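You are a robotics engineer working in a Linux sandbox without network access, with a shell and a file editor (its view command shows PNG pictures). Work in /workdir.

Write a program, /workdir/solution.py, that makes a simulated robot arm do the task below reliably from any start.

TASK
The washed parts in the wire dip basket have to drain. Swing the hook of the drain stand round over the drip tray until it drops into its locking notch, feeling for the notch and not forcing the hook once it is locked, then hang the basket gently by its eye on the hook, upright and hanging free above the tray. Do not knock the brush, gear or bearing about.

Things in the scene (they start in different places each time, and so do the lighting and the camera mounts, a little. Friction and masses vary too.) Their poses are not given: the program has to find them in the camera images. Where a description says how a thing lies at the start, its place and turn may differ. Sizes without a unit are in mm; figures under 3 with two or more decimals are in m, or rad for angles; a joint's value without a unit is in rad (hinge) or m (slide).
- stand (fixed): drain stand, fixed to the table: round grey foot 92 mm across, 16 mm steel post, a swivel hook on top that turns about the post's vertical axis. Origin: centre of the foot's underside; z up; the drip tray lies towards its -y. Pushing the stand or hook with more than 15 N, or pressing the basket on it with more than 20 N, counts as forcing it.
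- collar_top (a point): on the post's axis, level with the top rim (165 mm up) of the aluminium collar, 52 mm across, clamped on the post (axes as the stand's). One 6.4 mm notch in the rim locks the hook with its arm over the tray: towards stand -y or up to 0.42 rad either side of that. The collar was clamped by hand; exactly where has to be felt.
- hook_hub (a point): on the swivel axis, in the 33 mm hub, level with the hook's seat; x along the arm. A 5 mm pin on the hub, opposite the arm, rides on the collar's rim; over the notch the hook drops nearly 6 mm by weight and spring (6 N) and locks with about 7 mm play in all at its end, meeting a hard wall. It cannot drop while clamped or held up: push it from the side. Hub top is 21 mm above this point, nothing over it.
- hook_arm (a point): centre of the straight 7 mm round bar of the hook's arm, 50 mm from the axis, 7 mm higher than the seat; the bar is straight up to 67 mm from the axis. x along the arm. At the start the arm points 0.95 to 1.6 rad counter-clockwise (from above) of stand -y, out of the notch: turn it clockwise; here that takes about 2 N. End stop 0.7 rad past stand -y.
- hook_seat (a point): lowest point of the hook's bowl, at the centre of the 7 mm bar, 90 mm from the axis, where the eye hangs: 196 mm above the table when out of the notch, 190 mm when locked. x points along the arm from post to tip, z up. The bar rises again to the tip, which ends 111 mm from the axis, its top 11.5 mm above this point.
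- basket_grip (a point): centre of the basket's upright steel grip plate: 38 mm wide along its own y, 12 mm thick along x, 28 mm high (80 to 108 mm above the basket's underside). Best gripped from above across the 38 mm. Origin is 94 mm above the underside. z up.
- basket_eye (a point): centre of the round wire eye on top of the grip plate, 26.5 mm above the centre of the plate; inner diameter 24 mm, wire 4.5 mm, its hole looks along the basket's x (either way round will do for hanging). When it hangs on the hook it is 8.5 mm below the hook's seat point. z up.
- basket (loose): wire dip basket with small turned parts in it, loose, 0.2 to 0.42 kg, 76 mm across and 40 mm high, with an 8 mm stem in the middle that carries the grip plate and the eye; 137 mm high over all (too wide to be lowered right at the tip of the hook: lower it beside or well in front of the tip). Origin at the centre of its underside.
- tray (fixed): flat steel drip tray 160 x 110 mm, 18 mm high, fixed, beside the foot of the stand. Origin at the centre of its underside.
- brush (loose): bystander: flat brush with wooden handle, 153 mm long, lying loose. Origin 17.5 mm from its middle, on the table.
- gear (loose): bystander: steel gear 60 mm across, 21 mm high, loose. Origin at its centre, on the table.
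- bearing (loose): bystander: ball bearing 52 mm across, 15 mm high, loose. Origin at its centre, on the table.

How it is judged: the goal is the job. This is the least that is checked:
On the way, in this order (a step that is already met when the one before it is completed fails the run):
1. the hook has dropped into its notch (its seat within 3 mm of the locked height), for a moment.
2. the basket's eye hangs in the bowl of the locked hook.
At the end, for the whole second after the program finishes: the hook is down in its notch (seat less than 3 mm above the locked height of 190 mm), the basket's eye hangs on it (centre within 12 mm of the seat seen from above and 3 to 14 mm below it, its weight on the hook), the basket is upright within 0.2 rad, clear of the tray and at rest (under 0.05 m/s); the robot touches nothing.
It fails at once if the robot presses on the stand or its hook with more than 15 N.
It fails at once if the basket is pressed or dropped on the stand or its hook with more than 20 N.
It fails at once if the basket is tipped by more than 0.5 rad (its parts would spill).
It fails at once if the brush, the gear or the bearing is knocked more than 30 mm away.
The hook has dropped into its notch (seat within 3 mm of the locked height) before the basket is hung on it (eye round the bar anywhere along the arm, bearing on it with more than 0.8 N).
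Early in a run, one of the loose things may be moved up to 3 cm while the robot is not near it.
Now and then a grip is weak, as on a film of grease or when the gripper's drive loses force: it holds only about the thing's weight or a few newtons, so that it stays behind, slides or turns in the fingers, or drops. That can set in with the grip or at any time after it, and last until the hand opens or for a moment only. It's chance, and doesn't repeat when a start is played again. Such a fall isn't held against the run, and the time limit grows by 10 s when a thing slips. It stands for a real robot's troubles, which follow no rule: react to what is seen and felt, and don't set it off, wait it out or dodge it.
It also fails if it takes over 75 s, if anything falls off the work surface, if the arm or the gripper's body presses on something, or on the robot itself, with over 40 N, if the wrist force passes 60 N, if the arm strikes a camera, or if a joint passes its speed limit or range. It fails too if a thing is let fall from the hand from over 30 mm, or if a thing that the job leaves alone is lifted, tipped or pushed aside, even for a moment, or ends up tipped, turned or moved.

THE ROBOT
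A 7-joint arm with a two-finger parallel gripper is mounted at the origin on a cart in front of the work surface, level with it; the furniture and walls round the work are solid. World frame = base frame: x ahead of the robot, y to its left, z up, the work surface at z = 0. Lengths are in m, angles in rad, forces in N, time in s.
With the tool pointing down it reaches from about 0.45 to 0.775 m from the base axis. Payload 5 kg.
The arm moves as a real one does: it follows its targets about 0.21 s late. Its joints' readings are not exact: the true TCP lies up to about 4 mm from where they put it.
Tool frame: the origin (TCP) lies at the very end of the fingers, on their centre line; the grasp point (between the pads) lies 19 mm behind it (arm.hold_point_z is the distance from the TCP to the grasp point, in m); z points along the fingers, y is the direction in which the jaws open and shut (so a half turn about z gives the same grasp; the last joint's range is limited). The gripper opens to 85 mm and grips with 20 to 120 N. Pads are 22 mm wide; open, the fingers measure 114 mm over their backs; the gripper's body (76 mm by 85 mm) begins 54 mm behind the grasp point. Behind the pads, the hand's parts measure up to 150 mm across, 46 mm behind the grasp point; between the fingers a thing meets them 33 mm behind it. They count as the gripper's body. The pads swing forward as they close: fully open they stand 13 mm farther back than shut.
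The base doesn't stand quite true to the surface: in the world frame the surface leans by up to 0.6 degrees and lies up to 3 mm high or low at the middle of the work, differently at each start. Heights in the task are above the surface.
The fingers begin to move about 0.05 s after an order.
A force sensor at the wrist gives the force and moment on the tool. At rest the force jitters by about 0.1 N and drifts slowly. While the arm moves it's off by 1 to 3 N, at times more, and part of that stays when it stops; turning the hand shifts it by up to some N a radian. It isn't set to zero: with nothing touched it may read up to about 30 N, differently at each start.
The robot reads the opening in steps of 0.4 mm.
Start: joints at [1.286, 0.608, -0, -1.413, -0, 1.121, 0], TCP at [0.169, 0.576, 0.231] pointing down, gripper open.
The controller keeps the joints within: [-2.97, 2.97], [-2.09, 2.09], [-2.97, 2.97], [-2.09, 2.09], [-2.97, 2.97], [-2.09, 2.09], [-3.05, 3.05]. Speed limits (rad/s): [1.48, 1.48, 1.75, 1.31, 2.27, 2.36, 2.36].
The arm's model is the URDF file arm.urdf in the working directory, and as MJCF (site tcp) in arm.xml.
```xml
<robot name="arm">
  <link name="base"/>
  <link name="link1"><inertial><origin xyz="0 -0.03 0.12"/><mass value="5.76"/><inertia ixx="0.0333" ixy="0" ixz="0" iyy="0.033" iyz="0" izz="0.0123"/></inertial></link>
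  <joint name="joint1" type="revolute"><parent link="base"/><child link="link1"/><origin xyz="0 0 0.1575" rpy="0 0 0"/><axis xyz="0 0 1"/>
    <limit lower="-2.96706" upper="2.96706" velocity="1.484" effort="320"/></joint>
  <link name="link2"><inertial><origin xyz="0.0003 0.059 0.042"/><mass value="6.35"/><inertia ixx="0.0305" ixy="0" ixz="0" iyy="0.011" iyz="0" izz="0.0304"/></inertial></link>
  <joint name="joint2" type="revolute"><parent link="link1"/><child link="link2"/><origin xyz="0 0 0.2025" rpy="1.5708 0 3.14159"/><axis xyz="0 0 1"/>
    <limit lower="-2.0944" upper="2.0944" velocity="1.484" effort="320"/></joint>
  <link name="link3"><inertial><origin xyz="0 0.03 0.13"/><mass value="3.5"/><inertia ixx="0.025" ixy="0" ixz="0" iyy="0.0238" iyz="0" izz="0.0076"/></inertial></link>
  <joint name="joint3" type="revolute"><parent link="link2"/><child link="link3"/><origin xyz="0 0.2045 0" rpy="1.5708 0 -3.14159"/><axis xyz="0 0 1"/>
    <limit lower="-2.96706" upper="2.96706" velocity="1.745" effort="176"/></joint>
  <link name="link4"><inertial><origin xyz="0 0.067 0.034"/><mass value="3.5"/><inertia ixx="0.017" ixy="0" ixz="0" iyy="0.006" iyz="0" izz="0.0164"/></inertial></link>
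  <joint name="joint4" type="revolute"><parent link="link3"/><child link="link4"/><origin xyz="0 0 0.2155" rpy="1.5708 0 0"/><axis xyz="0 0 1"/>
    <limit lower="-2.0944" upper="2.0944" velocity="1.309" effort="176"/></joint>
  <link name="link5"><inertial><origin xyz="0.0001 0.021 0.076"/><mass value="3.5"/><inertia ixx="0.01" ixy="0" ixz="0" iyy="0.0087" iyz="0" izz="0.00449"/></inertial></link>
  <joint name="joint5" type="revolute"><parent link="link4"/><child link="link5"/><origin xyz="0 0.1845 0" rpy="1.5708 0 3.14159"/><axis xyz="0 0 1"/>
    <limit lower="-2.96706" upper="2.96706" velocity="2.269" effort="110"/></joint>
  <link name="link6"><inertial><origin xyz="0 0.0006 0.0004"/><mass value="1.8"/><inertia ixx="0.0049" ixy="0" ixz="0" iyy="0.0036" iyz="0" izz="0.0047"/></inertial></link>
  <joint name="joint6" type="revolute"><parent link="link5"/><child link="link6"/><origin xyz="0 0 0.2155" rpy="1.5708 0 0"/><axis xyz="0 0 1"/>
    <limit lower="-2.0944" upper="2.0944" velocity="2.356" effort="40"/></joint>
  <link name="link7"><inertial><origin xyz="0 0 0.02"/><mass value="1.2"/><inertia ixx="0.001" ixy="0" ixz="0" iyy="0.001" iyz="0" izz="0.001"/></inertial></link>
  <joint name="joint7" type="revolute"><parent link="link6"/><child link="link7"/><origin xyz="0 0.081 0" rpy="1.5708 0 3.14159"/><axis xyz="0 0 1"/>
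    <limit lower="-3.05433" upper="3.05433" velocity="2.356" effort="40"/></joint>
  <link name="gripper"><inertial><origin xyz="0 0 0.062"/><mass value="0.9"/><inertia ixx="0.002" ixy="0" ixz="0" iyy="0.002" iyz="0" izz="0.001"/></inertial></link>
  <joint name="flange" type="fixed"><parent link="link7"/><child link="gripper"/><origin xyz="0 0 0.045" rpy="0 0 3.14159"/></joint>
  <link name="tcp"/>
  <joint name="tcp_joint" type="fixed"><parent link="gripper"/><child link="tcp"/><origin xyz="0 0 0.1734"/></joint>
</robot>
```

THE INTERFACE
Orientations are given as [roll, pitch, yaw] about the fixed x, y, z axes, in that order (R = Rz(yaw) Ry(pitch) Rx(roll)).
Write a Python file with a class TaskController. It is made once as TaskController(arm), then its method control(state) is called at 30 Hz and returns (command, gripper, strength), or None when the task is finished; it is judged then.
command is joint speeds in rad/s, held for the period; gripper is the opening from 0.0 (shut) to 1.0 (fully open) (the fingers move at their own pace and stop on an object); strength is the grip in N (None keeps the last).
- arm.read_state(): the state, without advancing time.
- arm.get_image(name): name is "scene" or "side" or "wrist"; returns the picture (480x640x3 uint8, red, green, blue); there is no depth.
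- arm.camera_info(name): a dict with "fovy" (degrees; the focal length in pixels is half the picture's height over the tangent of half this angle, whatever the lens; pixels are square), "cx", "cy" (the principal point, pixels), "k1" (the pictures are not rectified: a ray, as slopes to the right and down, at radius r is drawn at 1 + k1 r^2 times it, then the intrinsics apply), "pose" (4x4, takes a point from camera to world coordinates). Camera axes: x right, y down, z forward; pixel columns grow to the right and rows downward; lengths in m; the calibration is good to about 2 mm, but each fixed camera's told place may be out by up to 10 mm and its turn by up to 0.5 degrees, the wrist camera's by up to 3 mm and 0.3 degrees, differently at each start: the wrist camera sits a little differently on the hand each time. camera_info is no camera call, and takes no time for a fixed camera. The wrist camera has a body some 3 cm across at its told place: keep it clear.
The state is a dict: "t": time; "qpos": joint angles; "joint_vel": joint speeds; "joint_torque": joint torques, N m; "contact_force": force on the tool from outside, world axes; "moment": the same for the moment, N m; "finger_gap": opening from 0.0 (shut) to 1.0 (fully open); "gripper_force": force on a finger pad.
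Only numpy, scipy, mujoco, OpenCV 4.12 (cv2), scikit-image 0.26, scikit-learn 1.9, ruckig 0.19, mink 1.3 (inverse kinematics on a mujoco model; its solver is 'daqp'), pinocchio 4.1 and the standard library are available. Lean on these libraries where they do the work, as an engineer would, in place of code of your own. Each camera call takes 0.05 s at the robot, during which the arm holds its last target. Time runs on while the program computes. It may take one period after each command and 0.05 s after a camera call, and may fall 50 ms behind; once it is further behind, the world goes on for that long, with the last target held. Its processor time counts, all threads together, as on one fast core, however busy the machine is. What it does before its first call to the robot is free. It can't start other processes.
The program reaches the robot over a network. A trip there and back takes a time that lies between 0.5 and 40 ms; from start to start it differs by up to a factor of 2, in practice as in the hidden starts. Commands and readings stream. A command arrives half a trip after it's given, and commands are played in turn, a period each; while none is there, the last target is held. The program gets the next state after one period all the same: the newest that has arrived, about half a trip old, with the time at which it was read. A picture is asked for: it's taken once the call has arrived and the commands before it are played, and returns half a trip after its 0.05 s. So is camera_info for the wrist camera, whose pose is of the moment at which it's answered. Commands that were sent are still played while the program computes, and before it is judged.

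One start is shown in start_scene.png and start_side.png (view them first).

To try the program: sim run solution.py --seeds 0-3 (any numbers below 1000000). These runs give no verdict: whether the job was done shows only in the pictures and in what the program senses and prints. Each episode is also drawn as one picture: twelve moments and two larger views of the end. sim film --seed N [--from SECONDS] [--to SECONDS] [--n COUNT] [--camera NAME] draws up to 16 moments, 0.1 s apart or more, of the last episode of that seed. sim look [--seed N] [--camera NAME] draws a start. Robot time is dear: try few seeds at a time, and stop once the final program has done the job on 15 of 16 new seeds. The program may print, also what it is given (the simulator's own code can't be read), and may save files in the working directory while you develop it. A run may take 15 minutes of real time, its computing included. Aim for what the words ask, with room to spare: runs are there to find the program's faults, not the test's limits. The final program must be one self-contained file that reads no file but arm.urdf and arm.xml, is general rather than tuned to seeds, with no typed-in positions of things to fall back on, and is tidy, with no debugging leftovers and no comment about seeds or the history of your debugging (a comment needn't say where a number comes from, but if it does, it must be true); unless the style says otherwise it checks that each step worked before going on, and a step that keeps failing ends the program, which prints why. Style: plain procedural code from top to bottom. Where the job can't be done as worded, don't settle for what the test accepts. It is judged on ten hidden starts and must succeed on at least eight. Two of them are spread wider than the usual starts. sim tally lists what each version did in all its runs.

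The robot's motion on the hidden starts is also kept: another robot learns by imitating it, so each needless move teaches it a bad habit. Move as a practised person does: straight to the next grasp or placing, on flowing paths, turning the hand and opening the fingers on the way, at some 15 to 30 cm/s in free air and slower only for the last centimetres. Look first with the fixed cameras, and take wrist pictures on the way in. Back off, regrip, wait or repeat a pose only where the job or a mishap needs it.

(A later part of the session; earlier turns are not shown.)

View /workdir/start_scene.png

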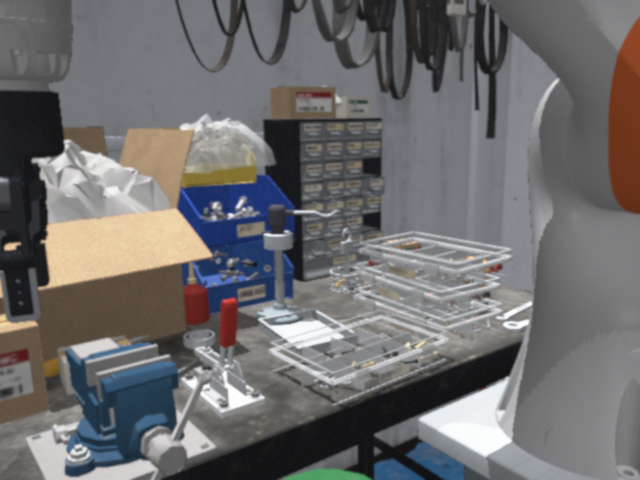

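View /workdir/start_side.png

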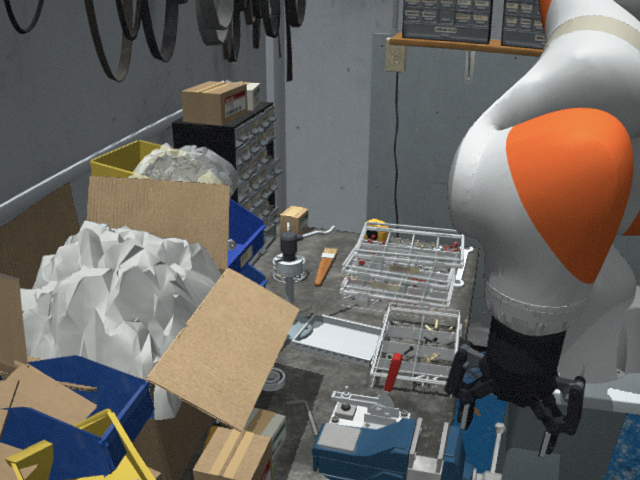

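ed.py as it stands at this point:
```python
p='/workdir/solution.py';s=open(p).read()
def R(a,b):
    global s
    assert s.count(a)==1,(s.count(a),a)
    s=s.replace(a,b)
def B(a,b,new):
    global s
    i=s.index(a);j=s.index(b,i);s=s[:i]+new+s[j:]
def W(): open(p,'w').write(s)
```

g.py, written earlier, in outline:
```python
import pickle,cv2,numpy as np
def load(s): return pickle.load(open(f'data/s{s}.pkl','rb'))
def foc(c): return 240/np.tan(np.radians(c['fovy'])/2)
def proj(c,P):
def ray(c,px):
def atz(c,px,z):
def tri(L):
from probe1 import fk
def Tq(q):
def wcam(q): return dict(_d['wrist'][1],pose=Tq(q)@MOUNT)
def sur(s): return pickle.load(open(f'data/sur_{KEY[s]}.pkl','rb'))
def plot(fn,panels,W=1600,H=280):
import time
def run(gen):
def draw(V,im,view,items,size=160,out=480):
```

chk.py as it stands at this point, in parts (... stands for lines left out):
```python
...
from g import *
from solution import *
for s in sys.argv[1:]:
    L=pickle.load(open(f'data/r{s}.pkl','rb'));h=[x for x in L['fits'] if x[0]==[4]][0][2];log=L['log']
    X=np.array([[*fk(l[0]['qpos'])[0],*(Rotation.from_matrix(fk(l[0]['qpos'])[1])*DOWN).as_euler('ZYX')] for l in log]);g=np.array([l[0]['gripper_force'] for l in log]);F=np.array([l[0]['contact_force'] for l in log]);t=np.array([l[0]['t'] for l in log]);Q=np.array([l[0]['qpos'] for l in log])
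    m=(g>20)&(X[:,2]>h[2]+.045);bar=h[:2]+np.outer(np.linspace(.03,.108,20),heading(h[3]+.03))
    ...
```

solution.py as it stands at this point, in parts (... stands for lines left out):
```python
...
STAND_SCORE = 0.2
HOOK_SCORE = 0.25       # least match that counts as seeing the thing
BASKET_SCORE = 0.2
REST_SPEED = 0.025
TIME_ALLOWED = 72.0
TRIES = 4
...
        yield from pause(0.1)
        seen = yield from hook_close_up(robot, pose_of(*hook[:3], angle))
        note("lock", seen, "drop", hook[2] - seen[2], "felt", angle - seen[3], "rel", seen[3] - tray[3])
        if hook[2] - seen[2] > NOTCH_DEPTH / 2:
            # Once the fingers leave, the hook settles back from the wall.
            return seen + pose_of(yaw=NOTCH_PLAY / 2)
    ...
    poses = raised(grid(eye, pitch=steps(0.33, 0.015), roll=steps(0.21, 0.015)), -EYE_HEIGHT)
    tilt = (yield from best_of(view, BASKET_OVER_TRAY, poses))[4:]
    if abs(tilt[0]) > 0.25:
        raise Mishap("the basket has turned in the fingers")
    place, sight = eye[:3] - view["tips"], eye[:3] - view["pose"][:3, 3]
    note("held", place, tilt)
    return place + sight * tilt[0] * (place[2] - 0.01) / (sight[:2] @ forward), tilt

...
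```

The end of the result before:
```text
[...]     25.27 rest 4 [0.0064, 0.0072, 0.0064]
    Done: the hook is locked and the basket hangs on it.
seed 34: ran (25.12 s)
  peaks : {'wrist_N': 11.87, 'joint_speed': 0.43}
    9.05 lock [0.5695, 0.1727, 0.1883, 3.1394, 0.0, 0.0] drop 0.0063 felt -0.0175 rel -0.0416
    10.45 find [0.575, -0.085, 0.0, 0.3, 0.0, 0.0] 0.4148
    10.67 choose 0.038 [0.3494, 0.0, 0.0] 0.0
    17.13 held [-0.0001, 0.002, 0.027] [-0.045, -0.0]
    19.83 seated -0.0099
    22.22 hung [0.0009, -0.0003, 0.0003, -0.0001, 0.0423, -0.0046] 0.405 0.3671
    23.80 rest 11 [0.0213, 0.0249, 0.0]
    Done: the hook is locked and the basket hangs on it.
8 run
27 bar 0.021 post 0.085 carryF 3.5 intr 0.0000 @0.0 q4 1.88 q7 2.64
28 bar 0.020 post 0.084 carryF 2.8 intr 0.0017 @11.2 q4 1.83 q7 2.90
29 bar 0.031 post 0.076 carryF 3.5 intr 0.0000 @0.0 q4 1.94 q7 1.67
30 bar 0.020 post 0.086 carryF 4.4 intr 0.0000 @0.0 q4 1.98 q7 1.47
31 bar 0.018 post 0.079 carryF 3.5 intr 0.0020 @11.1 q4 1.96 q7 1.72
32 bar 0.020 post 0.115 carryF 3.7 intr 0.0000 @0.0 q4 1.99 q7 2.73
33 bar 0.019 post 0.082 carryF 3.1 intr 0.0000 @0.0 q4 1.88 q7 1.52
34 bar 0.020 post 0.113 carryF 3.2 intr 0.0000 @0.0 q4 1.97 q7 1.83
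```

```bash
cd /workdir; python3 - <<'E'
from ed import *
R('''        raise Mishap("the basket has turned in the fingers")
''','''        raise Mishap("the basket has turned in the fingers")
    tilt = np.where(np.abs(tilt) > TILT_NOISE, tilt, 0.0)
''')
R("REST_SPEED =","TILT_NOISE = 0.07       # of the held basket's tilt as seen by the wrist camera\nREST_SPEED =")
R("> NOTCH_DEPTH / 2:","> 0.45 * NOTCH_DEPTH:")
W()
from g import *
for s in (32,34):
    L=pickle.load(open(f'data/r{s}.pkl','rb'));X=[]
    for p in L['pics'][9:30]:
        h=cv2.cvtColor(p[0],cv2.COLOR_RGB2HSV);m=(h[...,0]>15)&(h[...,0]<30)&(h[...,1]>120);c=dict(p[1],pose=p[2]);u=proj(c,L['fits'][-1][2][:3]).astype(int);k=np.zeros(m.shape,np.uint8);cv2.circle(k,tuple(u.tolist()),50,1,-1)
        y,x=np.nonzero(m&(k>0));X.append(atz(c,(x.mean(),y.mean()),.07)[:2]*1e3)
    print((np.array(X)-np.mean(X,0)).T.round(1))
E
cp solution.py solution_notes.txt; sed -i '/^ *note(/d' solution.py; awk 'length>100{print FILENAME": "FNR": "length}' solution.py; sed -n 1,470p solution.py
```

```bash
cd /workdir; sleep 3; sed -n '471,$p' solution.py
```

```text
[[ 1.   1.2 -0.5 -1.4 -0.2  1.1  0.6 -0.9 -1.   0.2  0.9  0.1 -0.9 -0.5  0.5  0.4 -0.3 -0.6 -0.1  0.4  0.2]
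 [ 0.8  1.4 -0.5 -1.6 -0.1  1.3  0.5 -1.1 -1.1  0.3  1.2 -0.2 -1.2 -0.4  0.9  0.5 -0.8 -0.9  0.2  0.8  0.2]]
[[ 2.8  2.  -2.6 -3.6  0.4  2.9  0.1 -3.6 -2.   1.8  1.9]
 [ 0.6  0.5 -0.4 -1.  -0.1  0.8  0.  -0.9 -0.4  0.4  0.4]]
solution.py: 409: 101
solution.py: 502: 101
solution.py: 696: 101
solution.py: 881: 101
"""Swing the drain stand's hook into its notch, then hang the dip basket on it.

Things are found by matching models of their edges to the pictures. The job is written as
generators that run from top to bottom: each `yield` lets one control period pass, so the arm
keeps moving while a picture is worked on.

A pose is (x, y, z, yaw, pitch, roll). With no pitch or roll, a thing stands upright and the hand
points straight down.
"""
from itertools import product
from types import SimpleNamespace

import cv2
import mink
import mujoco
import numpy as np
import ruckig
from scipy.interpolate import interp1d
from scipy.spatial.transform import Rotation

cv2.setNumThreads(1)

MM = 0.001
PERIOD = 1 / 30
FULL_GAP = 0.085
FINGER_SPEED = 0.14
ELBOW = np.eye(7)[2]    # picks out the joint that swings the elbow
DOWN = Rotation.from_euler("x", np.pi)
SHOULDER = (0.0, 0.0, 0.36)
HAND_LENGTH = 0.3       # from the wrist's centre to the finger tips
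LEAST_REACH = 0.42      # from the shoulder to the wrist's centre
FIXED_CAMERAS = ("scene", "side")
JOINT_SPEEDS = 0.9 * np.array([1.48, 1.48, 1.75, 1.31, 2.27, 2.36, 2.36])
SHUTTER_LEAD = 0.06     # a picture is this much older than the state read just after it

SEAT_HEIGHT = 0.196     # out of the notch
SEAT_RADIUS = 0.090
TIP_RADIUS = 0.111
TIP_RISE = 0.007        # of the bar's centre, from the seat to the tip
NOTCH_DEPTH = 0.006
NOTCH_SPREAD = 0.42
NOTCH_PLAY = 0.063
END_STOP = 0.7
RIM_HEIGHT = 0.040
EYE_HEIGHT = 0.1205
EYE_DROP = 0.0085       # of the hanging eye's centre below the seat
PLATE_WIDTH = 0.038
PLATE_THICKNESS = 0.012

FAST = 0.27
TURN_RATE = 1.3
PUSH_RADIUS = 0.080     # where the shut fingers push the hook's arm
PUSH_OFFSET = 0.019     # from the fingers' centre line to the centre of the bar they touch
PUSH_RISE = -0.018      # of the pushing finger tips over the seat
SWING_SPEED = 0.06
FEEL_SPEED = 0.022
WALL_PAD_FORCE = 1.3    # the notch's wall, as the finger pad feels it
BUMP_FORCE = 6.0        # an obstacle, as the noisier wrist sensor feels it
SEATED_FORCE = 2.0      # load that the hook takes off the hand before the fingers open
FRONT_RADIUS = 0.133    # from the post, where the eye is lined up with the tip
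LOWERING_RADIUS = 0.17  # from the post, where the basket's rim passes the tip
GRIP_HEIGHT = 0.091     # of the finger tips over the basket's underside
GRIP_FORCE = 45.0
OPEN_GAP = 0.056
HOVER_HEIGHT = 0.160    # finger tips clear of the standing basket's eye
LOOK_HEIGHT = 0.245     # finger tips clear of the stand
CARRY_HEIGHT = 0.265    # carried basket clear of the wire racks on the bench
STAND_SCORE = 0.2
HOOK_SCORE = 0.25       # least match that counts as seeing the thing
BASKET_SCORE = 0.2
TILT_NOISE = 0.07       # of the held basket's tilt as seen by the wrist camera
REST_SPEED = 0.025
TIME_ALLOWED = 72.0
TRIES = 4

# Space the hand keeps out of when it reaches down to the bench (low corner, high corner):
# the bench's fixed drawer cabinet, bins, stack of wire racks, and its end with the vice.
KEEP_OUT = np.array([[(0.737, -0.35, 0.0), (1.0, -0.09, 0.36)],
                     [(0.658, -0.005, 0.0), (1.0, 0.26, 0.22)],
                     [(0.2, -0.17, 0.0), (0.485, -0.01, 0.143)],
                     [(0.2, 0.29, 0.0), (1.0, 0.7, 0.14)]])
# Palm, wrist and finger links as balls (centre in the tool frame, radius with a margin).
HAND_BALLS = np.array([(0, 0, -0.1, 0.045), (0, 0, -0.25, 0.06),
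                       (0, 0.055, -0.095, 0.02), (0, -0.055, -0.095, 0.02),
                       (0, 0.048, -0.055, 0.02), (0, -0.048, -0.055, 0.02)])
CAMERA_ROOM = 0.03


class Failure(Exception):
    """A step cannot be done; the message says why."""


class Mishap(Exception):
    """A step went wrong in a way that another try can put right."""


# ---------------------------------------------------------------- shapes
# A shape is a table of edge samples: point, tangent, signed radius (how far the outline lies
# beside the point), shade (1: lighter than its ground, -1: darker, 0: either) and the direction
# from which the sample can be seen (zero: from anywhere). Shapes are written in mm.

def samples(points, tangents, radius, shade, facing):
    count = len(points)
    sides = (radius, -radius) if radius else (0.0,)
    return np.vstack([np.column_stack([points * MM, tangents, np.full(count, side * MM),
                                       np.full(count, shade), np.broadcast_to(facing, (count, 3))])
                      for side in sides]).astype(np.float32)


def line(start, end, count, radius=0.0, shade=0, facing=(0, 0, 0)):
    span = np.subtract(end, start)
    points = start + np.outer((np.arange(count) + 0.5) / count, span)
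    return samples(points, np.tile(span / np.linalg.norm(span), (count, 1)), radius, shade, facing)


def circle(height, size, count, radius=0.0, shade=0, upright=False, near_half=False):
    angle = (np.arange(count)[:, None] + 0.5) * 2 * np.pi / count
    u, v = np.eye(3)[[1, 2] if upright else [0, 1]]
    outward = np.cos(angle) * u + np.sin(angle) * v
    return samples(size * outward + [0, 0, height], np.cos(angle) * v - np.sin(angle) * u,
                   radius, shade, outward * near_half)


# Stand and hook: origin on the axis, level with the seat; x along the arm.
STAND = np.vstack([
    line((0, 0, -12), (0, 0, 16), 4, 16.3), circle(20, 14.5, 8),                    # hub
    line((0, 0, -56), (0, 0, -33), 4, 26, 1), circle(-31, 26, 12),                  # collar
    circle(-58, 26, 12, near_half=True), circle(-31, 14, 8, near_half=True),
    line((0, 0, -150), (0, 0, -70), 5, 8)])                                         # post
BAR_PATH = [(30, 0, 7), (48, 0, 7), (67, 0, 7), (80, 0, 1.7), (90, 0, 0), (99, 0, 1.7), (108, 0, 7)]
BAR = np.vstack([line(a, b, 3, 3.4, 1) for a, b in zip(BAR_PATH, BAR_PATH[1:])])
HUB = np.vstack([circle(15, 16.3, 48), circle(-12, 16.3, 20, near_half=True)])
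HOOK = np.vstack([
    HUB, line((18, 0, 7), (28, 0, 7), 5, 6), line((29, -3, 10), (29, 3, 10), 4),    # sleeve
    line((-30, 0, -28.5), (-20, 0, -28.5), 3, 2.5, -1),                             # pin
    *(line(a, b, 4, 3.4) for a, b in zip(BAR_PATH, BAR_PATH[1:]))])

# Tray: origin under the post; x towards the tray's far end.
TRAY = np.vstack([line((40, -55, 18), (175, -55, 18), 16), line((40, 55, 18), (175, 55, 18), 16),
                  line((180, -50, 18), (180, 50, 18), 8)])

# Basket: origin at the centre of its underside; the eye looks along x.
STEM = line((0, 0, 45), (0, 0, 78), 3, 4)
RIM = circle(40, 36.5, 32, 1.6, 1)
EYE = circle(120.5, 14.25, 24, 2.25, upright=True)
CORNERS = np.array([(1, 1, 0), (-1, 1, 0), (-1, -1, 0), (1, -1, 0), (1, 1, 0)]) * (5.6, 18.6, 0)
PLATE = np.vstack([edge for a, b, count in zip(CORNERS, CORNERS[1:], (4, 12, 4, 12)) for edge in (
    line(a + (0, 0, 107.5), b + (0, 0, 107.5), count),
    line(a + (0, 0, 80.5), b + (0, 0, 80.5), count, facing=a + b),
    line(a + (0, 0, 82), a + (0, 0, 106), 5))])
HANDLE = np.vstack([STEM, PLATE, EYE[EYE[:, 2] > 0.113]])
# Over the bright tray the rim may be darker than its ground.
RIM_OVER_TRAY = circle(40, 36.5, 40, 1.6)
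BASKET_OVER_TRAY = np.vstack([RIM_OVER_TRAY, HANDLE])
# From afar the wires show as light, blurred lines.
FAR_RIM = circle(40, 36.5, 24, 2.2, 1)
FAR_EYE = circle(120.5, 14.25, 16, 2.25, 1, upright=True)
FAR_BASKET = np.vstack([FAR_RIM, STEM, PLATE[::3], FAR_EYE[FAR_EYE[:, 2] > 0.113]])


# ---------------------------------------------------------------- poses

def pose_of(x=0.0, y=0.0, z=0.0, yaw=0.0, pitch=0.0, roll=0.0):
    return np.array([x, y, z, yaw, pitch, roll], float)


def turn_of(pose):
    return Rotation.from_euler("ZYX", pose[..., 3:])


def raised(pose, distance):
    """The pose (or poses) moved up its own upright axis."""
    moved = pose.copy()
    moved[..., :3] += turn_of(pose).apply([0, 0, distance])
    return moved


def raised_to(pose, height):
    return raised(pose, (height - pose[2]) / np.prod(np.cos(pose[4:])))


def heading(angle):
    return np.array([np.cos(angle), np.sin(angle)])


def nearest_turn(angle, reference, period=2 * np.pi):
    return reference + (angle - reference + period / 2) % period - period / 2


def apart(poses, pose):
    """Distance as seen from above."""
    return np.linalg.norm(poses[..., :2] - pose[:2], axis=-1)


def room_to(points, boxes):
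    """Distance from each point to each box."""
    points = points[..., None, :]
    return np.linalg.norm(points - np.clip(points, boxes[:, 0], boxes[:, 1]), axis=-1)


def steps(limit, step):
    return np.arange(-limit, limit + step / 2, step)


def grid(poses, **offsets):
    """All poses made by adding the given offsets to the named coordinates."""
    axes = [offsets.get(name, [0.0]) for name in ("x", "y", "z", "yaw", "pitch", "roll")]
    shifts = np.stack(np.meshgrid(*axes), -1).reshape(-1, 1, 6)
    return (shifts + poses).reshape(-1, 6)


def around(poses, limit, step, **offsets):
    return grid(poses, x=steps(limit, step), y=steps(limit, step), **offsets)


def within_reach(height, step):
    """Poses all over the part of the bench that the hand can reach."""
    poses = grid(pose_of(z=height), x=np.arange(0.38, 0.78, step), y=steps(0.4, step))
    return poses[apart(poses, pose_of()) < 0.78]


# ---------------------------------------------------------------- matching shapes to pictures

def to_pixels(camera, x, y, z):
    z = np.maximum(z, 0.01)
    x, y = x / z, y / z
    focal = float(240 / np.tan(np.radians(camera["fovy"]) / 2))
    scale = focal * (1 + float(camera["k1"]) * np.minimum(x * x + y * y, 1.2))
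    return x * scale + float(camera["cx"]), y * scale + float(camera["cy"])


def project(camera, frame, points):
    return np.column_stack(to_pixels(camera, *((points - frame[:3, 3]) @ frame[:3, :3]).T))


def make_view(image, camera, frame, hidden=()):
    """A picture's edge fields (sharp and blurred), with the camera that took it."""
    grey = np.sqrt(cv2.cvtColor(image, cv2.COLOR_RGB2GRAY).astype(np.float32))
    clear = np.ones(grey.shape, np.float32)
    for polygon in hidden:
        cv2.fillConvexPoly(clear, polygon, 0.0)
    view = dict(camera, pose=np.array(frame))
    for field, blur, faint in (("sharp", 0.8, 0.18), ("blurred", 2.0, 0.15)):
        smooth = cv2.GaussianBlur(grey, (0, 0), blur)
        gx, gy = (cv2.Sobel(smooth, -1, *order, scale=0.125) for order in ((1, 0), (0, 1)))
        weight = clear / (cv2.magnitude(gx, gy) + faint)
        view[field] = cv2.merge([gx * weight, gy * weight])
    return view


def outline(view, shape, poses):
    """Pixels, picture normals and visibility of a shape's samples at each pose."""
    to_camera = view["pose"][:3, :3].T
    turn = (to_camera @ turn_of(poses).as_matrix()).astype(np.float32).transpose(1, 0, 2)
    origin = (to_camera @ (poses[:, :3] - view["pose"][:3, 3]).T).astype(np.float32)
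    point = turn @ shape[:, :3].T + origin[:, :, None]
    (x, y, z), (tx, ty, tz) = point, turn @ shape[:, 3:6].T
    normal = np.stack([ty * z - tz * y, tz * x - tx * z, tx * y - ty * x])
    normal /= np.sqrt((normal * normal).sum(0)) + 1e-9
    visible = ((turn @ shape[:, 8:].T) * point).sum(0) <= 0
    return to_pixels(view, *(point + shape[:, 6] * normal)), normal, visible


def match(view, shape, poses, field="sharp"):
    """How well the shape's edges at each pose agree with the picture, from about 0 to 1."""
    sign = -np.sign(shape[:, 6]) * shape[:, 7]
    scores = []
    for batch in np.array_split(poses, 1 + len(poses) * len(shape) // 40000):
        (u, v), normal, visible = outline(view, shape, batch)
        gradient = cv2.remap(view[field], u, v, cv2.INTER_LINEAR)
        across = gradient[..., 0] * normal[0] + gradient[..., 1] * normal[1]
        along = gradient[..., 0] * normal[1] - gradient[..., 1] * normal[0]
        agree = np.where(sign == 0, np.abs(across), sign * across) - 0.5 * np.abs(along)
        scores.append((agree * visible).sum(1) / visible.sum(1))
        if len(scores) % 10 == 0:
            yield
    return np.concatenate(scores)


def best_of(view, shape, poses, field="sharp"):
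    return poses[(yield from match(view, shape, poses, field)).argmax()]


def fit(view, shape, poses, spread, field="blurred"):
    """Refine the best of the poses by a shrinking cloud of trials; returns a pose and its score."""
    starts = poses[np.argsort(-(yield from match(view, shape, poses, field)))[:20]]
    yield
    random = np.random.default_rng(0)
    trials = np.vstack([starts, random.choice(starts, 900) + random.normal(size=(900, 6)) * spread])
    for _ in range(10):
        scores = yield from match(view, shape, trials)
        best = trials[np.argsort(-scores)[:25]]
        scatter = random.multivariate_normal(np.zeros(6), 0.5 * np.cov(best.T), 200)
        trials = np.vstack([best, random.choice(best[:8], 200) + scatter])
    yield
    return best[0], scores.max()


def along_sight(view, pose, distances):
    """The pose, shifted by each distance along the camera's line of sight to it."""
    sight = pose[:3] - view["pose"][:3, 3]
    return pose + np.outer(distances, pose_of(*sight / np.linalg.norm(sight)))


def peaks(poses, scores, count):
    """The best poses that lie apart from one another."""
    poses = poses[np.argsort(-scores)[:2000]]
    found = []
    while len(poses) and len(found) < count:
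        found.append(poses[0])
        poses = poses[apart(poses, poses[0]) > 0.006]
    return found


# ---------------------------------------------------------------- the robot

def connect(arm):
    model = mujoco.MjModel.from_xml_path("arm.xml")
    robot = SimpleNamespace(
        arm=arm, ordered=mink.Configuration(model), measured=mink.Configuration(model),
        hand_task=mink.FrameTask("tcp", "site", position_cost=1.0, orientation_cost=0.1),
        elbow_task=mink.PostureTask(model, cost=0.02 * ELBOW),
        limits=[mink.ConfigurationLimit(model, gain=0.5, min_distance_from_limits=0.02)],
        states=[arm.read_state()], camera=arm.camera_info("wrist"),
        goal=pose_of(), strokes=[], gap=FULL_GAP)
    joints = np.array(robot.states[0]["qpos"])
    robot.ordered.update(joints)
    robot.mount = np.linalg.inv(tool_frame(robot, joints)) @ robot.camera["pose"]
    robot.goal = hand_pose(robot)
    return robot


def tool_frame(robot, joints):
    robot.measured.update(np.array(joints))
    return robot.measured.get_transform_frame_to_world("tcp", "site").as_matrix()


def hand_pose(robot):
    frame = tool_frame(robot, robot.states[-1]["qpos"])
    yaw, pitch, roll = (Rotation.from_matrix(frame[:3, :3]) * DOWN).as_euler("ZYX")
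    return pose_of(*frame[:3, 3], nearest_turn(yaw, ordered_pose(robot)[3]), pitch, roll)


def share_left(stroke):
    profile = stroke.profile
    return profile.at_time(profile.duration)[0][0] - profile.at_time(stroke.time)[0][0]


def time_left(stroke):
    return stroke.profile.duration - stroke.time


def ordered_pose(robot):
    """The goal, less what the strokes under way have yet to cover: one flows into the next."""
    return robot.goal - sum(stroke.shift * share_left(stroke) for stroke in robot.strokes)


def next_command(robot):
    for stroke in robot.strokes:
        stroke.time += PERIOD
    robot.strokes = [stroke for stroke in robot.strokes if time_left(stroke) > 0]
    pose = ordered_pose(robot)
    robot.hand_task.set_target(mink.SE3.from_rotation_and_translation(
        mink.SO3.from_matrix((turn_of(pose) * DOWN).as_matrix()), pose[:3]))
    # Towards the end of the last joint's range the elbow swings out and takes over some turn.
    twist = pose[3] - np.arctan2(pose[1], pose[0])
    robot.elbow_task.set_target(ELBOW * np.sign(twist) * max(abs(twist) - 2.5, 0.0) ** 2)
    speeds = mink.solve_ik(robot.ordered, [robot.hand_task, robot.elbow_task], PERIOD, "daqp",
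                           damping=1e-8, limits=robot.limits)
    speeds /= max(1.0, np.max(np.abs(speeds) / JOINT_SPEEDS))
    robot.ordered.integrate_inplace(speeds, PERIOD)
    return speeds, robot.gap / FULL_GAP, GRIP_FORCE


def add_stroke(robot, shift, wanted):
    stroke = SimpleNamespace(shift=shift, wanted=wanted, profile=ruckig.Trajectory(1), time=0.0)
    ruckig.Ruckig(1).calculate(wanted, stroke.profile)
    robot.strokes.append(stroke)
    robot.goal = robot.goal + shift * share_left(stroke)
    return stroke


def start_move(robot, goal, speed):
    """Add a straight stroke from the last goal to this one."""
    shift = goal - robot.goal
    rate = 1 / max(np.linalg.norm(shift[:3]) / speed, np.abs(shift[3:]).max() / TURN_RATE, 0.02)
    wanted = ruckig.InputParameter(1)
    wanted.current_position, wanted.target_position = [0.0], [1.0]
    wanted.max_velocity, wanted.max_acceleration, wanted.max_jerk = [rate], [3 * rate], [20 * rate]
    return add_stroke(robot, shift, wanted)


def finish(stroke, overlap=0.0):
    """Wait for a stroke, returning `overlap` seconds early so that the next one blends in."""
    while time_left(stroke) > overlap:
        yield


def move(robot, goal, speed, overlap=0.0):
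    yield from finish(start_move(robot, goal, speed), overlap)


def brake(robot):
    """Bring the strokes under way to a smooth stop."""
    strokes = robot.strokes
    robot.goal, robot.strokes = ordered_pose(robot), []
    for stroke in strokes:
        wanted = stroke.wanted
        _, wanted.current_velocity, wanted.current_acceleration = stroke.profile.at_time(stroke.time)
        wanted.control_interface = ruckig.ControlInterface.Velocity
        add_stroke(robot, stroke.shift, wanted)


def halt(robot):
    """Stop dead on a contact, taking back the way that was ordered but not yet gone."""
    robot.goal, robot.strokes = hand_pose(robot), []


def pause(seconds):
    for _ in range(round(seconds / PERIOD)):
        yield


def felt_force(robot, count):
    return np.mean([state["contact_force"] for state in robot.states[-count:]], axis=0)


def pad_forces(robot, count):
    return [state["gripper_force"] for state in robot.states[-count:]]


def finger_gap(robot):
    return robot.states[-1]["finger_gap"] * FULL_GAP


def bumps(robot, motion):
    """Make a motion, stopping at once if the hand or its load meets something; says if it did."""
    free = felt_force(robot, 6)
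    for _ in motion:
        if np.linalg.norm(felt_force(robot, 2) - free) > BUMP_FORCE:
            halt(robot)
            return True
        yield
    return False


def fixed_view(robot, name):
    camera = robot.arm.camera_info(name)
    return make_view(robot.arm.get_image(name), camera, camera["pose"])


def wrist_view(robot):
    """A wrist picture with the fingers blanked out, posed at the moment it was taken."""
    image = robot.arm.get_image("wrist")
    states = robot.states[-4:] + [robot.arm.read_state()]
    time = states[-1]["t"] - SHUTTER_LEAD
    joints_at = interp1d([s["t"] for s in states], [s["qpos"] for s in states], axis=0)
    tool = tool_frame(robot, joints_at(time))
    inner = finger_gap(robot) / 2
    pad = np.array(list(product((0.0, 0.013), (inner, inner + 0.018), (-0.06, 0.002))))
    links = np.array(list(product((0.0, 0.02), (inner, 0.08), (-0.06, -0.033))))
    hidden = [cv2.convexHull(np.int32(project(robot.camera, robot.mount, box * (1, side, 1))))
              for box in (pad, links) for side in (1, -1)]
    view = make_view(image, robot.camera, tool @ robot.mount, hidden)
    brass = cv2.inRange(cv2.cvtColor(image, cv2.COLOR_RGB2HSV), (15, 110, 40), (30, 255, 255))
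    return dict(view, time=time, tips=tool[:3, 3], brass=brass)


# ---------------------------------------------------------------- locking the hook
```

```text
def find_hook(scene, side):
    """Rough pose of the hook from the fixed cameras, whose told places are put right by it."""
    in_scene, score = yield from fit(scene, STAND, within_reach(SEAT_HEIGHT, 0.005),
                                     pose_of(0.003, 0.003, 0.002))
    if score < STAND_SCORE:
        raise Failure("the drain stand is not to be seen")
    poses = grid(along_sight(scene, in_scene, steps(0.21, 0.003)), z=steps(0.036, 0.003))
    in_side = yield from best_of(side, STAND, poses[np.abs(poses[:, 2] - SEAT_HEIGHT) < 0.04])

    places = [view["pose"][:3, 3] for view in (scene, side)]
    sights = [in_scene[:3] - places[0], in_side[:3] - places[1]]
    across = [np.eye(3) - np.outer(sight, sight) / (sight @ sight) for sight in sights]
    hub = np.linalg.solve(sum(across), across[0] @ places[0] + across[1] @ places[1])
    hub[2] = SEAT_HEIGHT
    for place, sideways in zip(places, across):
        place += sideways @ (hub - place)
    poses = grid(pose_of(*hub), z=steps(0.002, 0.002), yaw=np.arange(0, 2 * np.pi, 0.02))
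    scores = (yield from match(scene, BAR, poses)) + (yield from match(side, BAR, poses))
    return pose_of(*hub, poses[scores.argmax(), 3])


def facing_post(hook, angle, radius, rise):
    """Pose at a bearing and distance from the post, turned so that its x points at the post."""
    return pose_of(*hook[:2] + radius * heading(angle), hook[2] + rise, angle - np.pi)


def behind_arm(hook, rise):
    return facing_post(hook, hook[3] + (PUSH_OFFSET + 0.012) / PUSH_RADIUS, PUSH_RADIUS, rise)


def over_furniture(pose):
    """A pushing pose; beside the bins, raised so that the tips clear them and just catch the bar."""
    return raised(pose, 0.021) if room_to(pose[:3], KEEP_OUT).min() < 0.02 else pose


def hook_close_up(robot, hook):
    """The hook as seen from the pushing pose, near enough for its drop to show."""
    poses = around(hook, 0.006, 0.001, z=steps(0.012, 0.003), yaw=steps(0.08, 0.04))
    hook, score = yield from fit(wrist_view(robot), HOOK, poses, pose_of(5e-4, 5e-4, 0.0015, 0.02))
    if score < HOOK_SCORE:
        raise Failure("the hook is not beside the fingers")
    return hook


def reach_hook(robot, hook, approach):
    """Bring the shut fingers down behind the hook's arm; returns its pose and the tray's."""
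    yield from finish(approach, overlap=0.3)
    start_move(robot, behind_arm(hook, 0.05), 0.1)
    yield from finish(approach, overlap=0.1)
    view = wrist_view(robot)
    poses = around(hook, 0.04, 0.002, yaw=steps(0.12, 0.06))
    spread = pose_of(0.001, 0.001, yaw=0.03)
    hook, score = yield from fit(view, HOOK, poses, spread)
    if score < 1.4 * HOOK_SCORE:
        poses = around(hook, 0.15, 0.002)
        hubs = poses[np.argsort(-(yield from match(view, HUB, poses, "blurred")))[:200]]
        hook, score = yield from fit(view, HOOK, grid(hubs, yaw=steps(0.8, 0.04)), spread)
    if score < HOOK_SCORE:
        raise Failure("the wrist camera does not see the hook where the fixed cameras did")
    yield from move(robot, behind_arm(hook, 0.04), 0.1, overlap=0.45)
    descent = start_move(robot, over_furniture(behind_arm(hook, PUSH_RISE)), 0.12)
    poses = grid(hook, z=[-SEAT_HEIGHT], yaw=np.arange(-1.7, -0.85, 0.01))
    tray = yield from best_of(view, TRAY, poses, "blurred")
    yield from finish(descent)
    return (yield from hook_close_up(robot, hook)), tray


def push_round(robot, hook, tray):
    """Push the arm clockwise, slowly where the notch may be, to a wall; returns its bearing."""
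    lead = PUSH_OFFSET / PUSH_RADIUS
    unloaded = felt_force(robot, 10)
    angle, speed = robot.goal[3] + np.pi, 0.0
    while angle - lead > tray[3] - END_STOP:
        free_way = (angle - lead - tray[3] - NOTCH_SPREAD) * PUSH_RADIUS
        speed = min(speed + 0.3 * PERIOD, np.clip(4 * free_way, FEEL_SPEED, SWING_SPEED))
        before = facing_post(hook, angle, PUSH_RADIUS, 0)
        angle -= speed * PERIOD / PUSH_RADIUS
        robot.goal += facing_post(hook, angle, PUSH_RADIUS, 0) - before
        height = over_furniture(pose_of(*robot.goal[:2], hook[2] + PUSH_RISE))[2]
        robot.goal[2] += np.clip(height - robot.goal[2], -0.001, 0.001)
        yield
        backwards = heading(angle + np.pi / 2)
        resistance = (felt_force(robot, 2) - unloaded)[:2] @ backwards
        if min(pad_forces(robot, 2)) > WALL_PAD_FORCE or resistance > BUMP_FORCE:
            halt(robot)
            robot.goal[:2] += 0.001 * backwards
            return robot.goal[3] + np.pi - lead
    raise Failure("the hook swung past the tray without meeting the notch's wall")


def lock_hook(robot, hook, tray):
    """Swing the hook until it is felt to stop and seen to have dropped; returns its new pose."""
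    for _ in range(TRIES):
        angle = yield from push_round(robot, hook, tray)
        yield from pause(0.1)
        seen = yield from hook_close_up(robot, pose_of(*hook[:3], angle))
        if hook[2] - seen[2] > 0.45 * NOTCH_DEPTH:
            # Once the fingers leave, the hook settles back from the wall.
            return seen + pose_of(yaw=NOTCH_PLAY / 2)
    raise Failure("the hook keeps stopping without dropping into its notch")


# ---------------------------------------------------------------- finding the basket

def rate_places(views):
    """Places where the basket may stand, and how much each looks like it to a fixed camera."""
    places = within_reach(0.0, 0.003)
    places = places[room_to(places[:, :3], KEEP_OUT).min(axis=1) > 0.01]
    rated, ratings = [], []
    for view in views:
        scores = yield from match(view, FAR_RIM, places)
        rated.append(grid(places[np.argsort(-scores)[:1500]], yaw=np.arange(0, np.pi, 0.3)))
        ratings.append((yield from match(view, FAR_BASKET, rated[-1])))
    return np.vstack(rated), np.concatenate(ratings)


def in_sight(camera, frame, places, margin):
    """Which of the places have their basket's rim at least a margin inside the wrist picture."""
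    u, v = project(camera, frame, places[..., :3] + [0, 0, RIM_HEIGHT]).T
    return (np.abs(u - 320) < 320 - 2 * margin) & (v > margin) & (v < 420 - 2 * margin)


def shows_brass(view, places):
    """At which of the places a basket's floor would hold some of the picture's brass parts."""
    counts = cv2.boxFilter(view["brass"] // 255, cv2.CV_32F, (71, 71), normalize=False)
    u, v = np.int32(np.clip(project(view, view["pose"], places[:, :3]), 0, (639, 479))).T
    return counts[v, u] > 30


def search_basket(view, places, rim):
    """The upright basket in a wrist picture near the given places, or None."""
    if len(places) == 0:
        return None
    scores = yield from match(view, rim, places)
    poses = around(peaks(places, scores, 12), 0.003, 0.001, z=steps(0.006, 0.003))
    scores = yield from match(view, rim, poses)
    if scores.max() < BASKET_SCORE:
        return None
    rims = along_sight(view, raised(poses[scores.argmax()], RIM_HEIGHT), steps(0.015, 0.003))
    poses = grid(raised(rims, -RIM_HEIGHT), yaw=steps(np.pi / 2, 0.04))
    basket, score = yield from fit(view, np.vstack([rim, HANDLE]), poses,
                                   pose_of(7e-4, 7e-4, 0.002, 0.04), "sharp")
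    return basket if score > BASKET_SCORE else None


def on_tray(places, tray):
    local = turn_of(tray).inv().apply(places[..., :3] - tray[:3])
    return np.all(np.abs(local - (0.1, 0, 0)) < (0.048, 0.024, 0.015), axis=-1)


def basket_among(view, places, tray):
    """The upright basket on the tray or, failing that, at any other of the places, or None."""
    likely = places[on_tray(places, tray) & shows_brass(view, places)]
    basket = yield from search_basket(view, likely, RIM_OVER_TRAY)
    if basket is None:
        basket = yield from search_basket(view, places, RIM)
    return basket


def find_basket(robot, places, ratings, tray):
    """Head for the likeliest place, looking on the way, until the wrist camera sees the basket."""
    everywhere = within_reach(0.0, 0.003)
    yaw = robot.goal[3]
    for _ in range(2 * TRIES):
        place = places[ratings.argmax()]
        lookout = pose_of(*place[:2] - 0.03 * heading(yaw), LOOK_HEIGHT, yaw)
        while intrusion(robot, lookout, KEEP_OUT) > 0:
            lookout[:2] *= 0.99
        stroke = start_move(robot, lookout, 0.17)
        yield from pause(0.15)
        while time_left(stroke) > 0.1:
            frame = tool_frame(robot, robot.states[-1]["qpos"]) @ robot.mount
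            if in_sight(robot.camera, frame, place, 70).all():
                break
            yield
        view = wrist_view(robot)
        robot.gap = OPEN_GAP
        seen = everywhere[in_sight(view, view["pose"], everywhere, 20)]
        basket = yield from basket_among(view, seen, tray)
        if basket is not None:
            return basket
        ratings = ratings - 0.06 * in_sight(view, view["pose"], places, 40)
    raise Failure("no upright basket is to be seen")


def find_again(robot, view, tray):
    """After a mishap: look for the basket under the hand, at any height, then farther afield."""
    heights = np.arange(0.0, robot.goal[2] - 0.1, 0.012)
    places = around(pose_of(*robot.goal[:2]), 0.15, 0.003, z=heights)
    basket = yield from basket_among(view, places[shows_brass(view, places)], tray)
    if basket is not None:
        return basket
    rise = start_move(robot, pose_of(*robot.goal[:2], LOOK_HEIGHT, robot.goal[3]), 0.2)
    places, ratings = yield from rate_places([fixed_view(robot, name) for name in FIXED_CAMERAS])
    yield from finish(rise, overlap=0.3)
    return (yield from find_basket(robot, places, ratings - 0.3 * apart(places, robot.goal), tray))


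# ---------------------------------------------------------------- gripping it

def intrusion(robot, poses, boxes):
    """How far the hand, taken as balls with a margin, reaches into any box at each pose."""
    balls = np.vstack([HAND_BALLS, (*robot.mount[:3, 3], CAMERA_ROOM)])
    turns = (turn_of(poses) * DOWN).as_matrix()
    centres = poses[..., None, :3] + balls[:, :3] @ np.swapaxes(turns, -1, -2)
    return np.max(balls[:, 3:] - room_to(centres, boxes), axis=(-1, -2), initial=0.0)


def obstacles(hook):
    bar = [facing_post(hook, hook[3], radius, TIP_RISE)[:3] for radius in np.linspace(0, 0.107, 12)]
    post = (hook[:3] - (0.026, 0.026, SEAT_HEIGHT), hook[:3] + 0.026)
    return np.vstack([KEEP_OUT, [(point - 0.004, point + 0.004) for point in bar], [post]])


def grips_on(basket, yaws, pitches, rolls):
    pads = pose_of(*basket[:2], basket[2] + GRIP_HEIGHT + 0.01)
    return raised(grid(pads, yaw=yaws, pitch=pitches, roll=rolls), -0.01)


def choose_grip(robot, basket, hook, across):
    """The grip with most room for the hand and least turning and leaning, and its intrusion."""
    if across == PLATE_WIDTH:
        quarters, pitches, rolls = (0, 2), 0.06 * np.arange(-5, 4), steps(0.2, 0.04)
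    else:
        quarters, pitches, rolls = (1, 3), 0.06 * np.arange(-10, 4), [0.0]
    yaws = nearest_turn(basket[3] + np.pi / 2 * np.array(quarters), np.arctan2(basket[1], basket[0]))
    grips = grips_on(basket, yaws, pitches, rolls)
    reach = np.linalg.norm(raised(grips, HAND_LENGTH)[:, :3] - SHOULDER, axis=1)
    intrusions = intrusion(robot, grips, obstacles(hook)) + (reach < LEAST_REACH)
    turning = np.abs(grips[:, 3] - robot.goal[3]) + np.abs(grips[:, 3] - (hook[3] - np.pi))
    leaning = np.abs(grips[:, 4:]).sum(axis=1) * (35 if across == PLATE_WIDTH else 3)
    best = np.argmin(turning + leaning + 1000 * intrusions)
    return grips[best], intrusions[best]


def hover(robot, pose, hook):
    """Go to a pose over the basket, standing off from the furniture while the hand turns."""
    brake(robot)
    vias = pose - np.outer(np.arange(0, 0.07, 0.01), pose_of(x=1))
    worst = [intrusion(robot, np.linspace(robot.goal, via, 20)[2:-1], obstacles(hook)).max()
             for via in vias]
    via = vias[np.argmin(np.maximum(worst, 0.003))]
    if apart(via, pose) > 0:
        yield from move(robot, via, 0.2, overlap=0.55)
    yield from move(robot, pose, 0.2, overlap=0.15)


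def grip_is_firm(robot, across=PLATE_WIDTH):
    return max(pad_forces(robot, 2)) > GRIP_FORCE / 2 and abs(finger_gap(robot) - across) < 0.0045


def grip_plate(robot, basket, hook, tray, across):
    """Come down over the plate, with a last look on the way in, and close on it.

    Returns the grip and the basket's pose as last seen.
    """
    grip, intruding = choose_grip(robot, basket, hook, across)
    if intruding > 0.007:
        raise Failure("there is no room for the hand where the basket stands")
    yield from hover(robot, raised_to(grip, basket[2] + HOVER_HEIGHT), hook)
    seen = yield from basket_among(wrist_view(robot), around(basket, 0.04, 0.002), tray)
    if seen is not None:
        basket = seen
    elif not on_tray(basket, tray):     # there it fades in the hand's shadow, steel on steel
        raise Mishap("the basket is not under the hand")
    grip, = grips_on(basket, nearest_turn(basket[3], grip[3], np.pi / 2), *grip[4:])
    over = raised_to(grip, robot.goal[2])
    lined_up = apart(over, robot.goal) < 0.008 and abs(over[3] - robot.goal[3]) < 0.25
    yield from move(robot, over, 0.1, overlap=1.0 if lined_up else 0.2)
    tight = intrusion(robot, grip, obstacles(hook)) > 0.003
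    if (yield from bumps(robot, move(robot, grip, 0.04 if tight else 0.11))):
        raise Mishap("something is in the way of the fingers")
    for gap in np.arange(OPEN_GAP, across - 0.003, -0.002):
        robot.gap = gap
        yield
    robot.gap = 0.0
    yield from pause(0.2)
    if not grip_is_firm(robot, across):
        raise Mishap("the fingers have no firm hold on the grip plate")
    return grip, basket


def make_room(robot, basket, hook, tray):
    """If the open hand does not fit round the basket, pinch its plate and draw it out a little."""
    def fits(pose):
        return choose_grip(robot, pose, hook, PLATE_WIDTH)[1] < 0.002

    if fits(basket) or on_tray(basket, tray):
        return basket
    ways = [pose_of(*heading(angle)) for angle in (np.pi, -np.pi / 2, 0.0)]
    shift = next((way * (length + 0.007) for length, way in product(np.arange(1, 9) * 0.004, ways)
                  if fits(basket + way * length)), None)
    if shift is None:
        raise Failure("there is no room for the hand where the basket stands")
    grip, basket = yield from grip_plate(robot, basket, hook, tray, PLATE_THICKNESS)
    start_move(robot, grip + pose_of(z=0.0015), 0.05)
    yield from move(robot, robot.goal + shift, 0.05)
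    yield from pause(0.1)
    yield from let_go(robot, hook, overlap=0.3)
    return basket + shift


# ---------------------------------------------------------------- hanging it up

def holding(robot, motion):
    """Make a motion for as long as the basket is between the fingers."""
    for _ in motion:
        if finger_gap(robot) < PLATE_WIDTH / 2:
            brake(robot)
            raise Mishap("the basket slipped out of the fingers")
        yield


def set_down(robot, grip):
    """Lower the basket where it was gripped, allowing for its having slid in the fingers."""
    if robot.goal[2] > grip[2] + 0.03:
        yield from move(robot, raised(grip, 0.03), 0.15)
    yield from bumps(robot, move(robot, grip, 0.012))


def lift(robot, grip, height):
    """Raise the basket, setting it straight down again if the grip gives on the way up."""
    for _ in move(robot, raised_to(grip, height), FAST, overlap=0.45):
        if not grip_is_firm(robot):
            brake(robot)
            if hand_pose(robot)[2] > grip[2] + 0.008:
                yield from set_down(robot, grip)
            raise Mishap("the grip gave while lifting")
        yield


def way_to_hook(start, hook, tray):
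    """The shortest way round the stand and hook to a spot over the tray, in front of the tip."""
    bearing = np.clip(hook[3], tray[3] - 0.15, tray[3] + 0.15)
    end = hook[:2] + LOWERING_RADIUS * heading(bearing)
    arm = hook[:2] + np.outer((0.0, 0.04, 0.075, 0.107), heading(hook[3]))
    room = np.array([0.085, 0.07, 0.062, 0.062])

    def cost(way):
        points = np.linspace(way[:-1], way[1:], 40).reshape(-1, 1, 2)
        crowding = np.max(room - np.linalg.norm(points - arm, axis=2), initial=0.0)
        return length_of(way) + 0.002 * len(way) + 20 * crowding

    vias = [hook[:2] + radius * heading(bearing + angle)
            for radius, angle in product((0.12, 0.15, 0.18, 0.2), np.arange(0.2, 1.6, 0.15))]
    return min([[start, end]] + [[start, via, end] for via in vias], key=cost)


def length_of(way):
    return np.linalg.norm(np.diff(way, axis=0), axis=1).sum()


def carry(robot, way, yaw):
    """Follow the points at the present height, turning the hand on the way."""
    turn = start_move(robot, pose_of(*robot.goal[:3], yaw, *robot.goal[4:]), FAST)
    speed = np.clip(length_of(way) / max(time_left(turn) - 0.8, PERIOD), 0.15, FAST)
    for point in way[1:]:
        yield from move(robot, pose_of(*point, *robot.goal[2:]), speed, overlap=0.42)
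    yield from pause(0.1)
    yield from finish(turn, overlap=0.8)


def eye_in_hand(robot, view):
    """Place of the held basket's eye from the finger tips, and the basket's pitch and roll.

    The plate may have slid down or turned, but it passes through the middle of the pads:
    that settles how far from the camera it is.
    """
    forward = heading(robot.goal[3])
    sideways = np.outer(steps(0.008, 0.0005), pose_of(-forward[1], forward[0]))
    poses = grid(pose_of(*view["tips"], robot.goal[3]) + sideways,
                 z=np.arange(0.004, 0.038, 0.0005), yaw=steps(0.12, 0.06))
    upright = yield from best_of(view, HANDLE, raised(poses, -EYE_HEIGHT), "blurred")
    eye = raised(upright, EYE_HEIGHT)
    poses = raised(grid(eye, pitch=steps(0.33, 0.015), roll=steps(0.21, 0.015)), -EYE_HEIGHT)
    tilt = (yield from best_of(view, BASKET_OVER_TRAY, poses))[4:]
    if abs(tilt[0]) > 0.25:
        raise Mishap("the basket has turned in the fingers")
    tilt = np.where(np.abs(tilt) > TILT_NOISE, tilt, 0.0)
    place, sight = eye[:3] - view["tips"], eye[:3] - view["pose"][:3, 3]
    return place + sight * tilt[0] * (place[2] - 0.01) / (sight[:2] @ forward), tilt


def thread_eye(robot, hook):
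    """Thread the eye over the tip and lower it until the hook takes the weight."""
    view = wrist_view(robot)
    eye, tilt = yield from eye_in_hand(robot, view)
    # The hand takes out the basket's tilt, which moves the eye a little.
    tilted, upright = (turn_of(pose_of(*robot.goal[:4], *turn)) for turn in (tilt, (0, 0)))
    eye = (upright * tilted.inv()).apply(eye)
    hook = yield from best_of(view, HOOK, grid(hook, yaw=steps(0.7 * NOTCH_PLAY, 0.003)))
    offset = pose_of(*-eye, 0.0, *hand_pose(robot)[4:] - tilt)
    in_front = facing_post(hook, hook[3], FRONT_RADIUS, TIP_RISE) + offset
    at_tip = facing_post(hook, hook[3], TIP_RADIUS, TIP_RISE) + offset
    in_bowl = facing_post(hook, hook[3], SEAT_RADIUS, -0.001) + offset
    lined_up = np.linalg.norm(in_front[:3] - robot.goal[:3]) < 0.008
    yield from move(robot, in_front, 0.1, overlap=1.0 if lined_up else 0.3)
    for goal, overlap in ((at_tip, 0.45), (in_bowl, 0.3)):
        if (yield from bumps(robot, move(robot, goal, 0.035, overlap))):
            raise Mishap("the eye caught on the hook")
    carrying = felt_force(robot, 10)[2]
    start_move(robot, in_bowl - pose_of(z=0.016), 0.012)
    while robot.strokes and felt_force(robot, 2)[2] - carrying < SEATED_FORCE:
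        yield
    halt(robot)
    if grip_is_firm(robot) and felt_force(robot, 2)[2] - carrying < SEATED_FORCE / 2:
        raise Mishap("the hook did not take the basket's weight")


def hang_basket(robot, grip, hook, tray):
    """Take the gripped basket to the hook and seat it; if that fails, put it back where it stood."""
    front = facing_post(hook, hook[3], FRONT_RADIUS, TIP_RISE - (EYE_HEIGHT - GRIP_HEIGHT))
    front[4:] = grip[4:]
    height = max(CARRY_HEIGHT, grip[2] + 0.05) if apart(grip, front) > 0.08 else front[2]
    yield from lift(robot, grip, height)
    way = way_to_hook(robot.goal[:2], hook, tray)
    yield from carry(robot, way, front[3])
    over_tray = pose_of(*way[-1], *front[2:])
    yield from move(robot, over_tray, 0.2, overlap=0.45)
    yield from move(robot, front, 0.1)
    try:
        yield from thread_eye(robot, hook)
    except Mishap:
        yield from move(robot, pose_of(*front[:2], *robot.goal[2:]), 0.04, overlap=0.2)
        yield from move(robot, over_tray, 0.1, overlap=0.3)
        yield from move(robot, pose_of(*way[-1], height, *front[3:]), 0.2, overlap=0.3)
        yield from carry(robot, way[::-1], grip[3])
        yield from set_down(robot, grip)
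        raise


def ease_open(robot):
    """Loosen the grip slowly, so that the basket finds its balance without starting to swing."""
    for gap in np.linspace(finger_gap(robot) + 0.001, finger_gap(robot) + 0.008, 24):
        robot.gap = gap
        yield


def let_go(robot, hook, overlap=0.0):
    """Open the fingers and draw them up, clear of the basket and, near it, of the stand."""
    robot.gap = OPEN_GAP
    yield from pause(0.1 + (OPEN_GAP - finger_gap(robot)) / FINGER_SPEED)
    clear = LOOK_HEIGHT if apart(robot.goal, hook) < 0.19 else HOVER_HEIGHT + 0.01
    yield from move(robot, raised_to(robot.goal, max(robot.goal[2], clear)), 0.15, overlap)


def hanging_eye(view, hook, least_score):
    """Pose of the basket's eye if it is seen hanging in the hook's bowl, or None."""
    seat = facing_post(hook, hook[3], SEAT_RADIUS, -EYE_DROP)
    poses = around(seat, 0.003, 0.0015, yaw=steps(0.3, 0.15), pitch=steps(0.09, 0.03),
                   roll=steps(0.09, 0.03))
    basket, score = yield from fit(view, BASKET_OVER_TRAY, raised(poses, -EYE_HEIGHT),
                                   pose_of(0.001, 0.001, 0.002, 0.05, 0.01, 0.01))
    rim_score, = yield from match(view, RIM_OVER_TRAY, basket[None])
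    eye = raised(basket, EYE_HEIGHT)
    return eye if min(score, rim_score) > least_score and apart(eye, seat) < 0.01 else None


def wait_for_rest(robot, eye):
    """Watch the hanging basket until its underside has kept still for half a swing."""
    poses = raised(grid(eye, pitch=steps(0.08, 0.005), roll=steps(0.14, 0.004)), -EYE_HEIGHT)
    times, places = [], []
    while robot.states[-1]["t"] < TIME_ALLOWED:
        view = wrist_view(robot)
        times.append(view["time"])
        places.append((yield from best_of(view, BASKET_OVER_TRAY, poses))[:2])
        speeds = np.linalg.norm(np.diff(places[-4:], axis=0), axis=1) / np.diff(times[-4:])
        if len(speeds) == 3 and speeds.max() < REST_SPEED:
            return
        yield
    raise Failure("the basket hangs on the hook but keeps swinging")


# ---------------------------------------------------------------- the job

def do_job(robot):
    views = [fixed_view(robot, name) for name in FIXED_CAMERAS]
    hook = yield from find_hook(*views)
    robot.gap = 0.0
    approach = start_move(robot, behind_arm(hook, 0.08), FAST)
    places, ratings = yield from rate_places(views)
    hook, tray = yield from reach_hook(robot, hook, approach)
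    hook = yield from lock_hook(robot, hook, tray)
    yield from move(robot, behind_arm(hook, LOOK_HEIGHT - hook[2]), 0.2, overlap=0.45)

    # From afar the stand and the tray are easily taken for the basket.
    ratings -= 0.08 * (apart(places, facing_post(hook, tray[3], 0.07, 0)) < 0.18)
    basket = yield from find_basket(robot, places, ratings, tray)
    for _ in range(TRIES):
        least_score = BASKET_SCORE
        try:
            basket = yield from make_room(robot, basket, hook, tray)
            grip, _ = yield from grip_plate(robot, basket, hook, tray, PLATE_WIDTH)
            yield from holding(robot, hang_basket(robot, grip, hook, tray))
            yield from ease_open(robot)
        except Mishap as mishap:
            print(f"Mishap: {mishap}.")
            least_score *= 1.5      # the hook was not felt to take it, so the picture must be clear
        hand = hand_pose(robot)
        past_tip = apart(hand, hook) < TIP_RADIUS and hand[2] < hook[2]
        yield from let_go(robot, hook)
        view = wrist_view(robot)
        eye = (yield from hanging_eye(view, hook, least_score)) if past_tip else None
        if eye is not None:
            yield from wait_for_rest(robot, eye)
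            print("Done: the hook is locked and the basket hangs on it.")
            return
        basket = yield from find_again(robot, view, tray)
    raise Failure(f"the basket is not on the hook after {TRIES} tries")


class TaskController:
    def __init__(self, arm):
        self.robot = connect(arm)
        self.job = do_job(self.robot)

    def control(self, state):
        self.robot.states.append(state)
        try:
            next(self.job)
        except StopIteration:
            return None
        except Failure as failure:
            print(f"Stopped: {failure}.")
            return None
        return next_command(self.robot)
```

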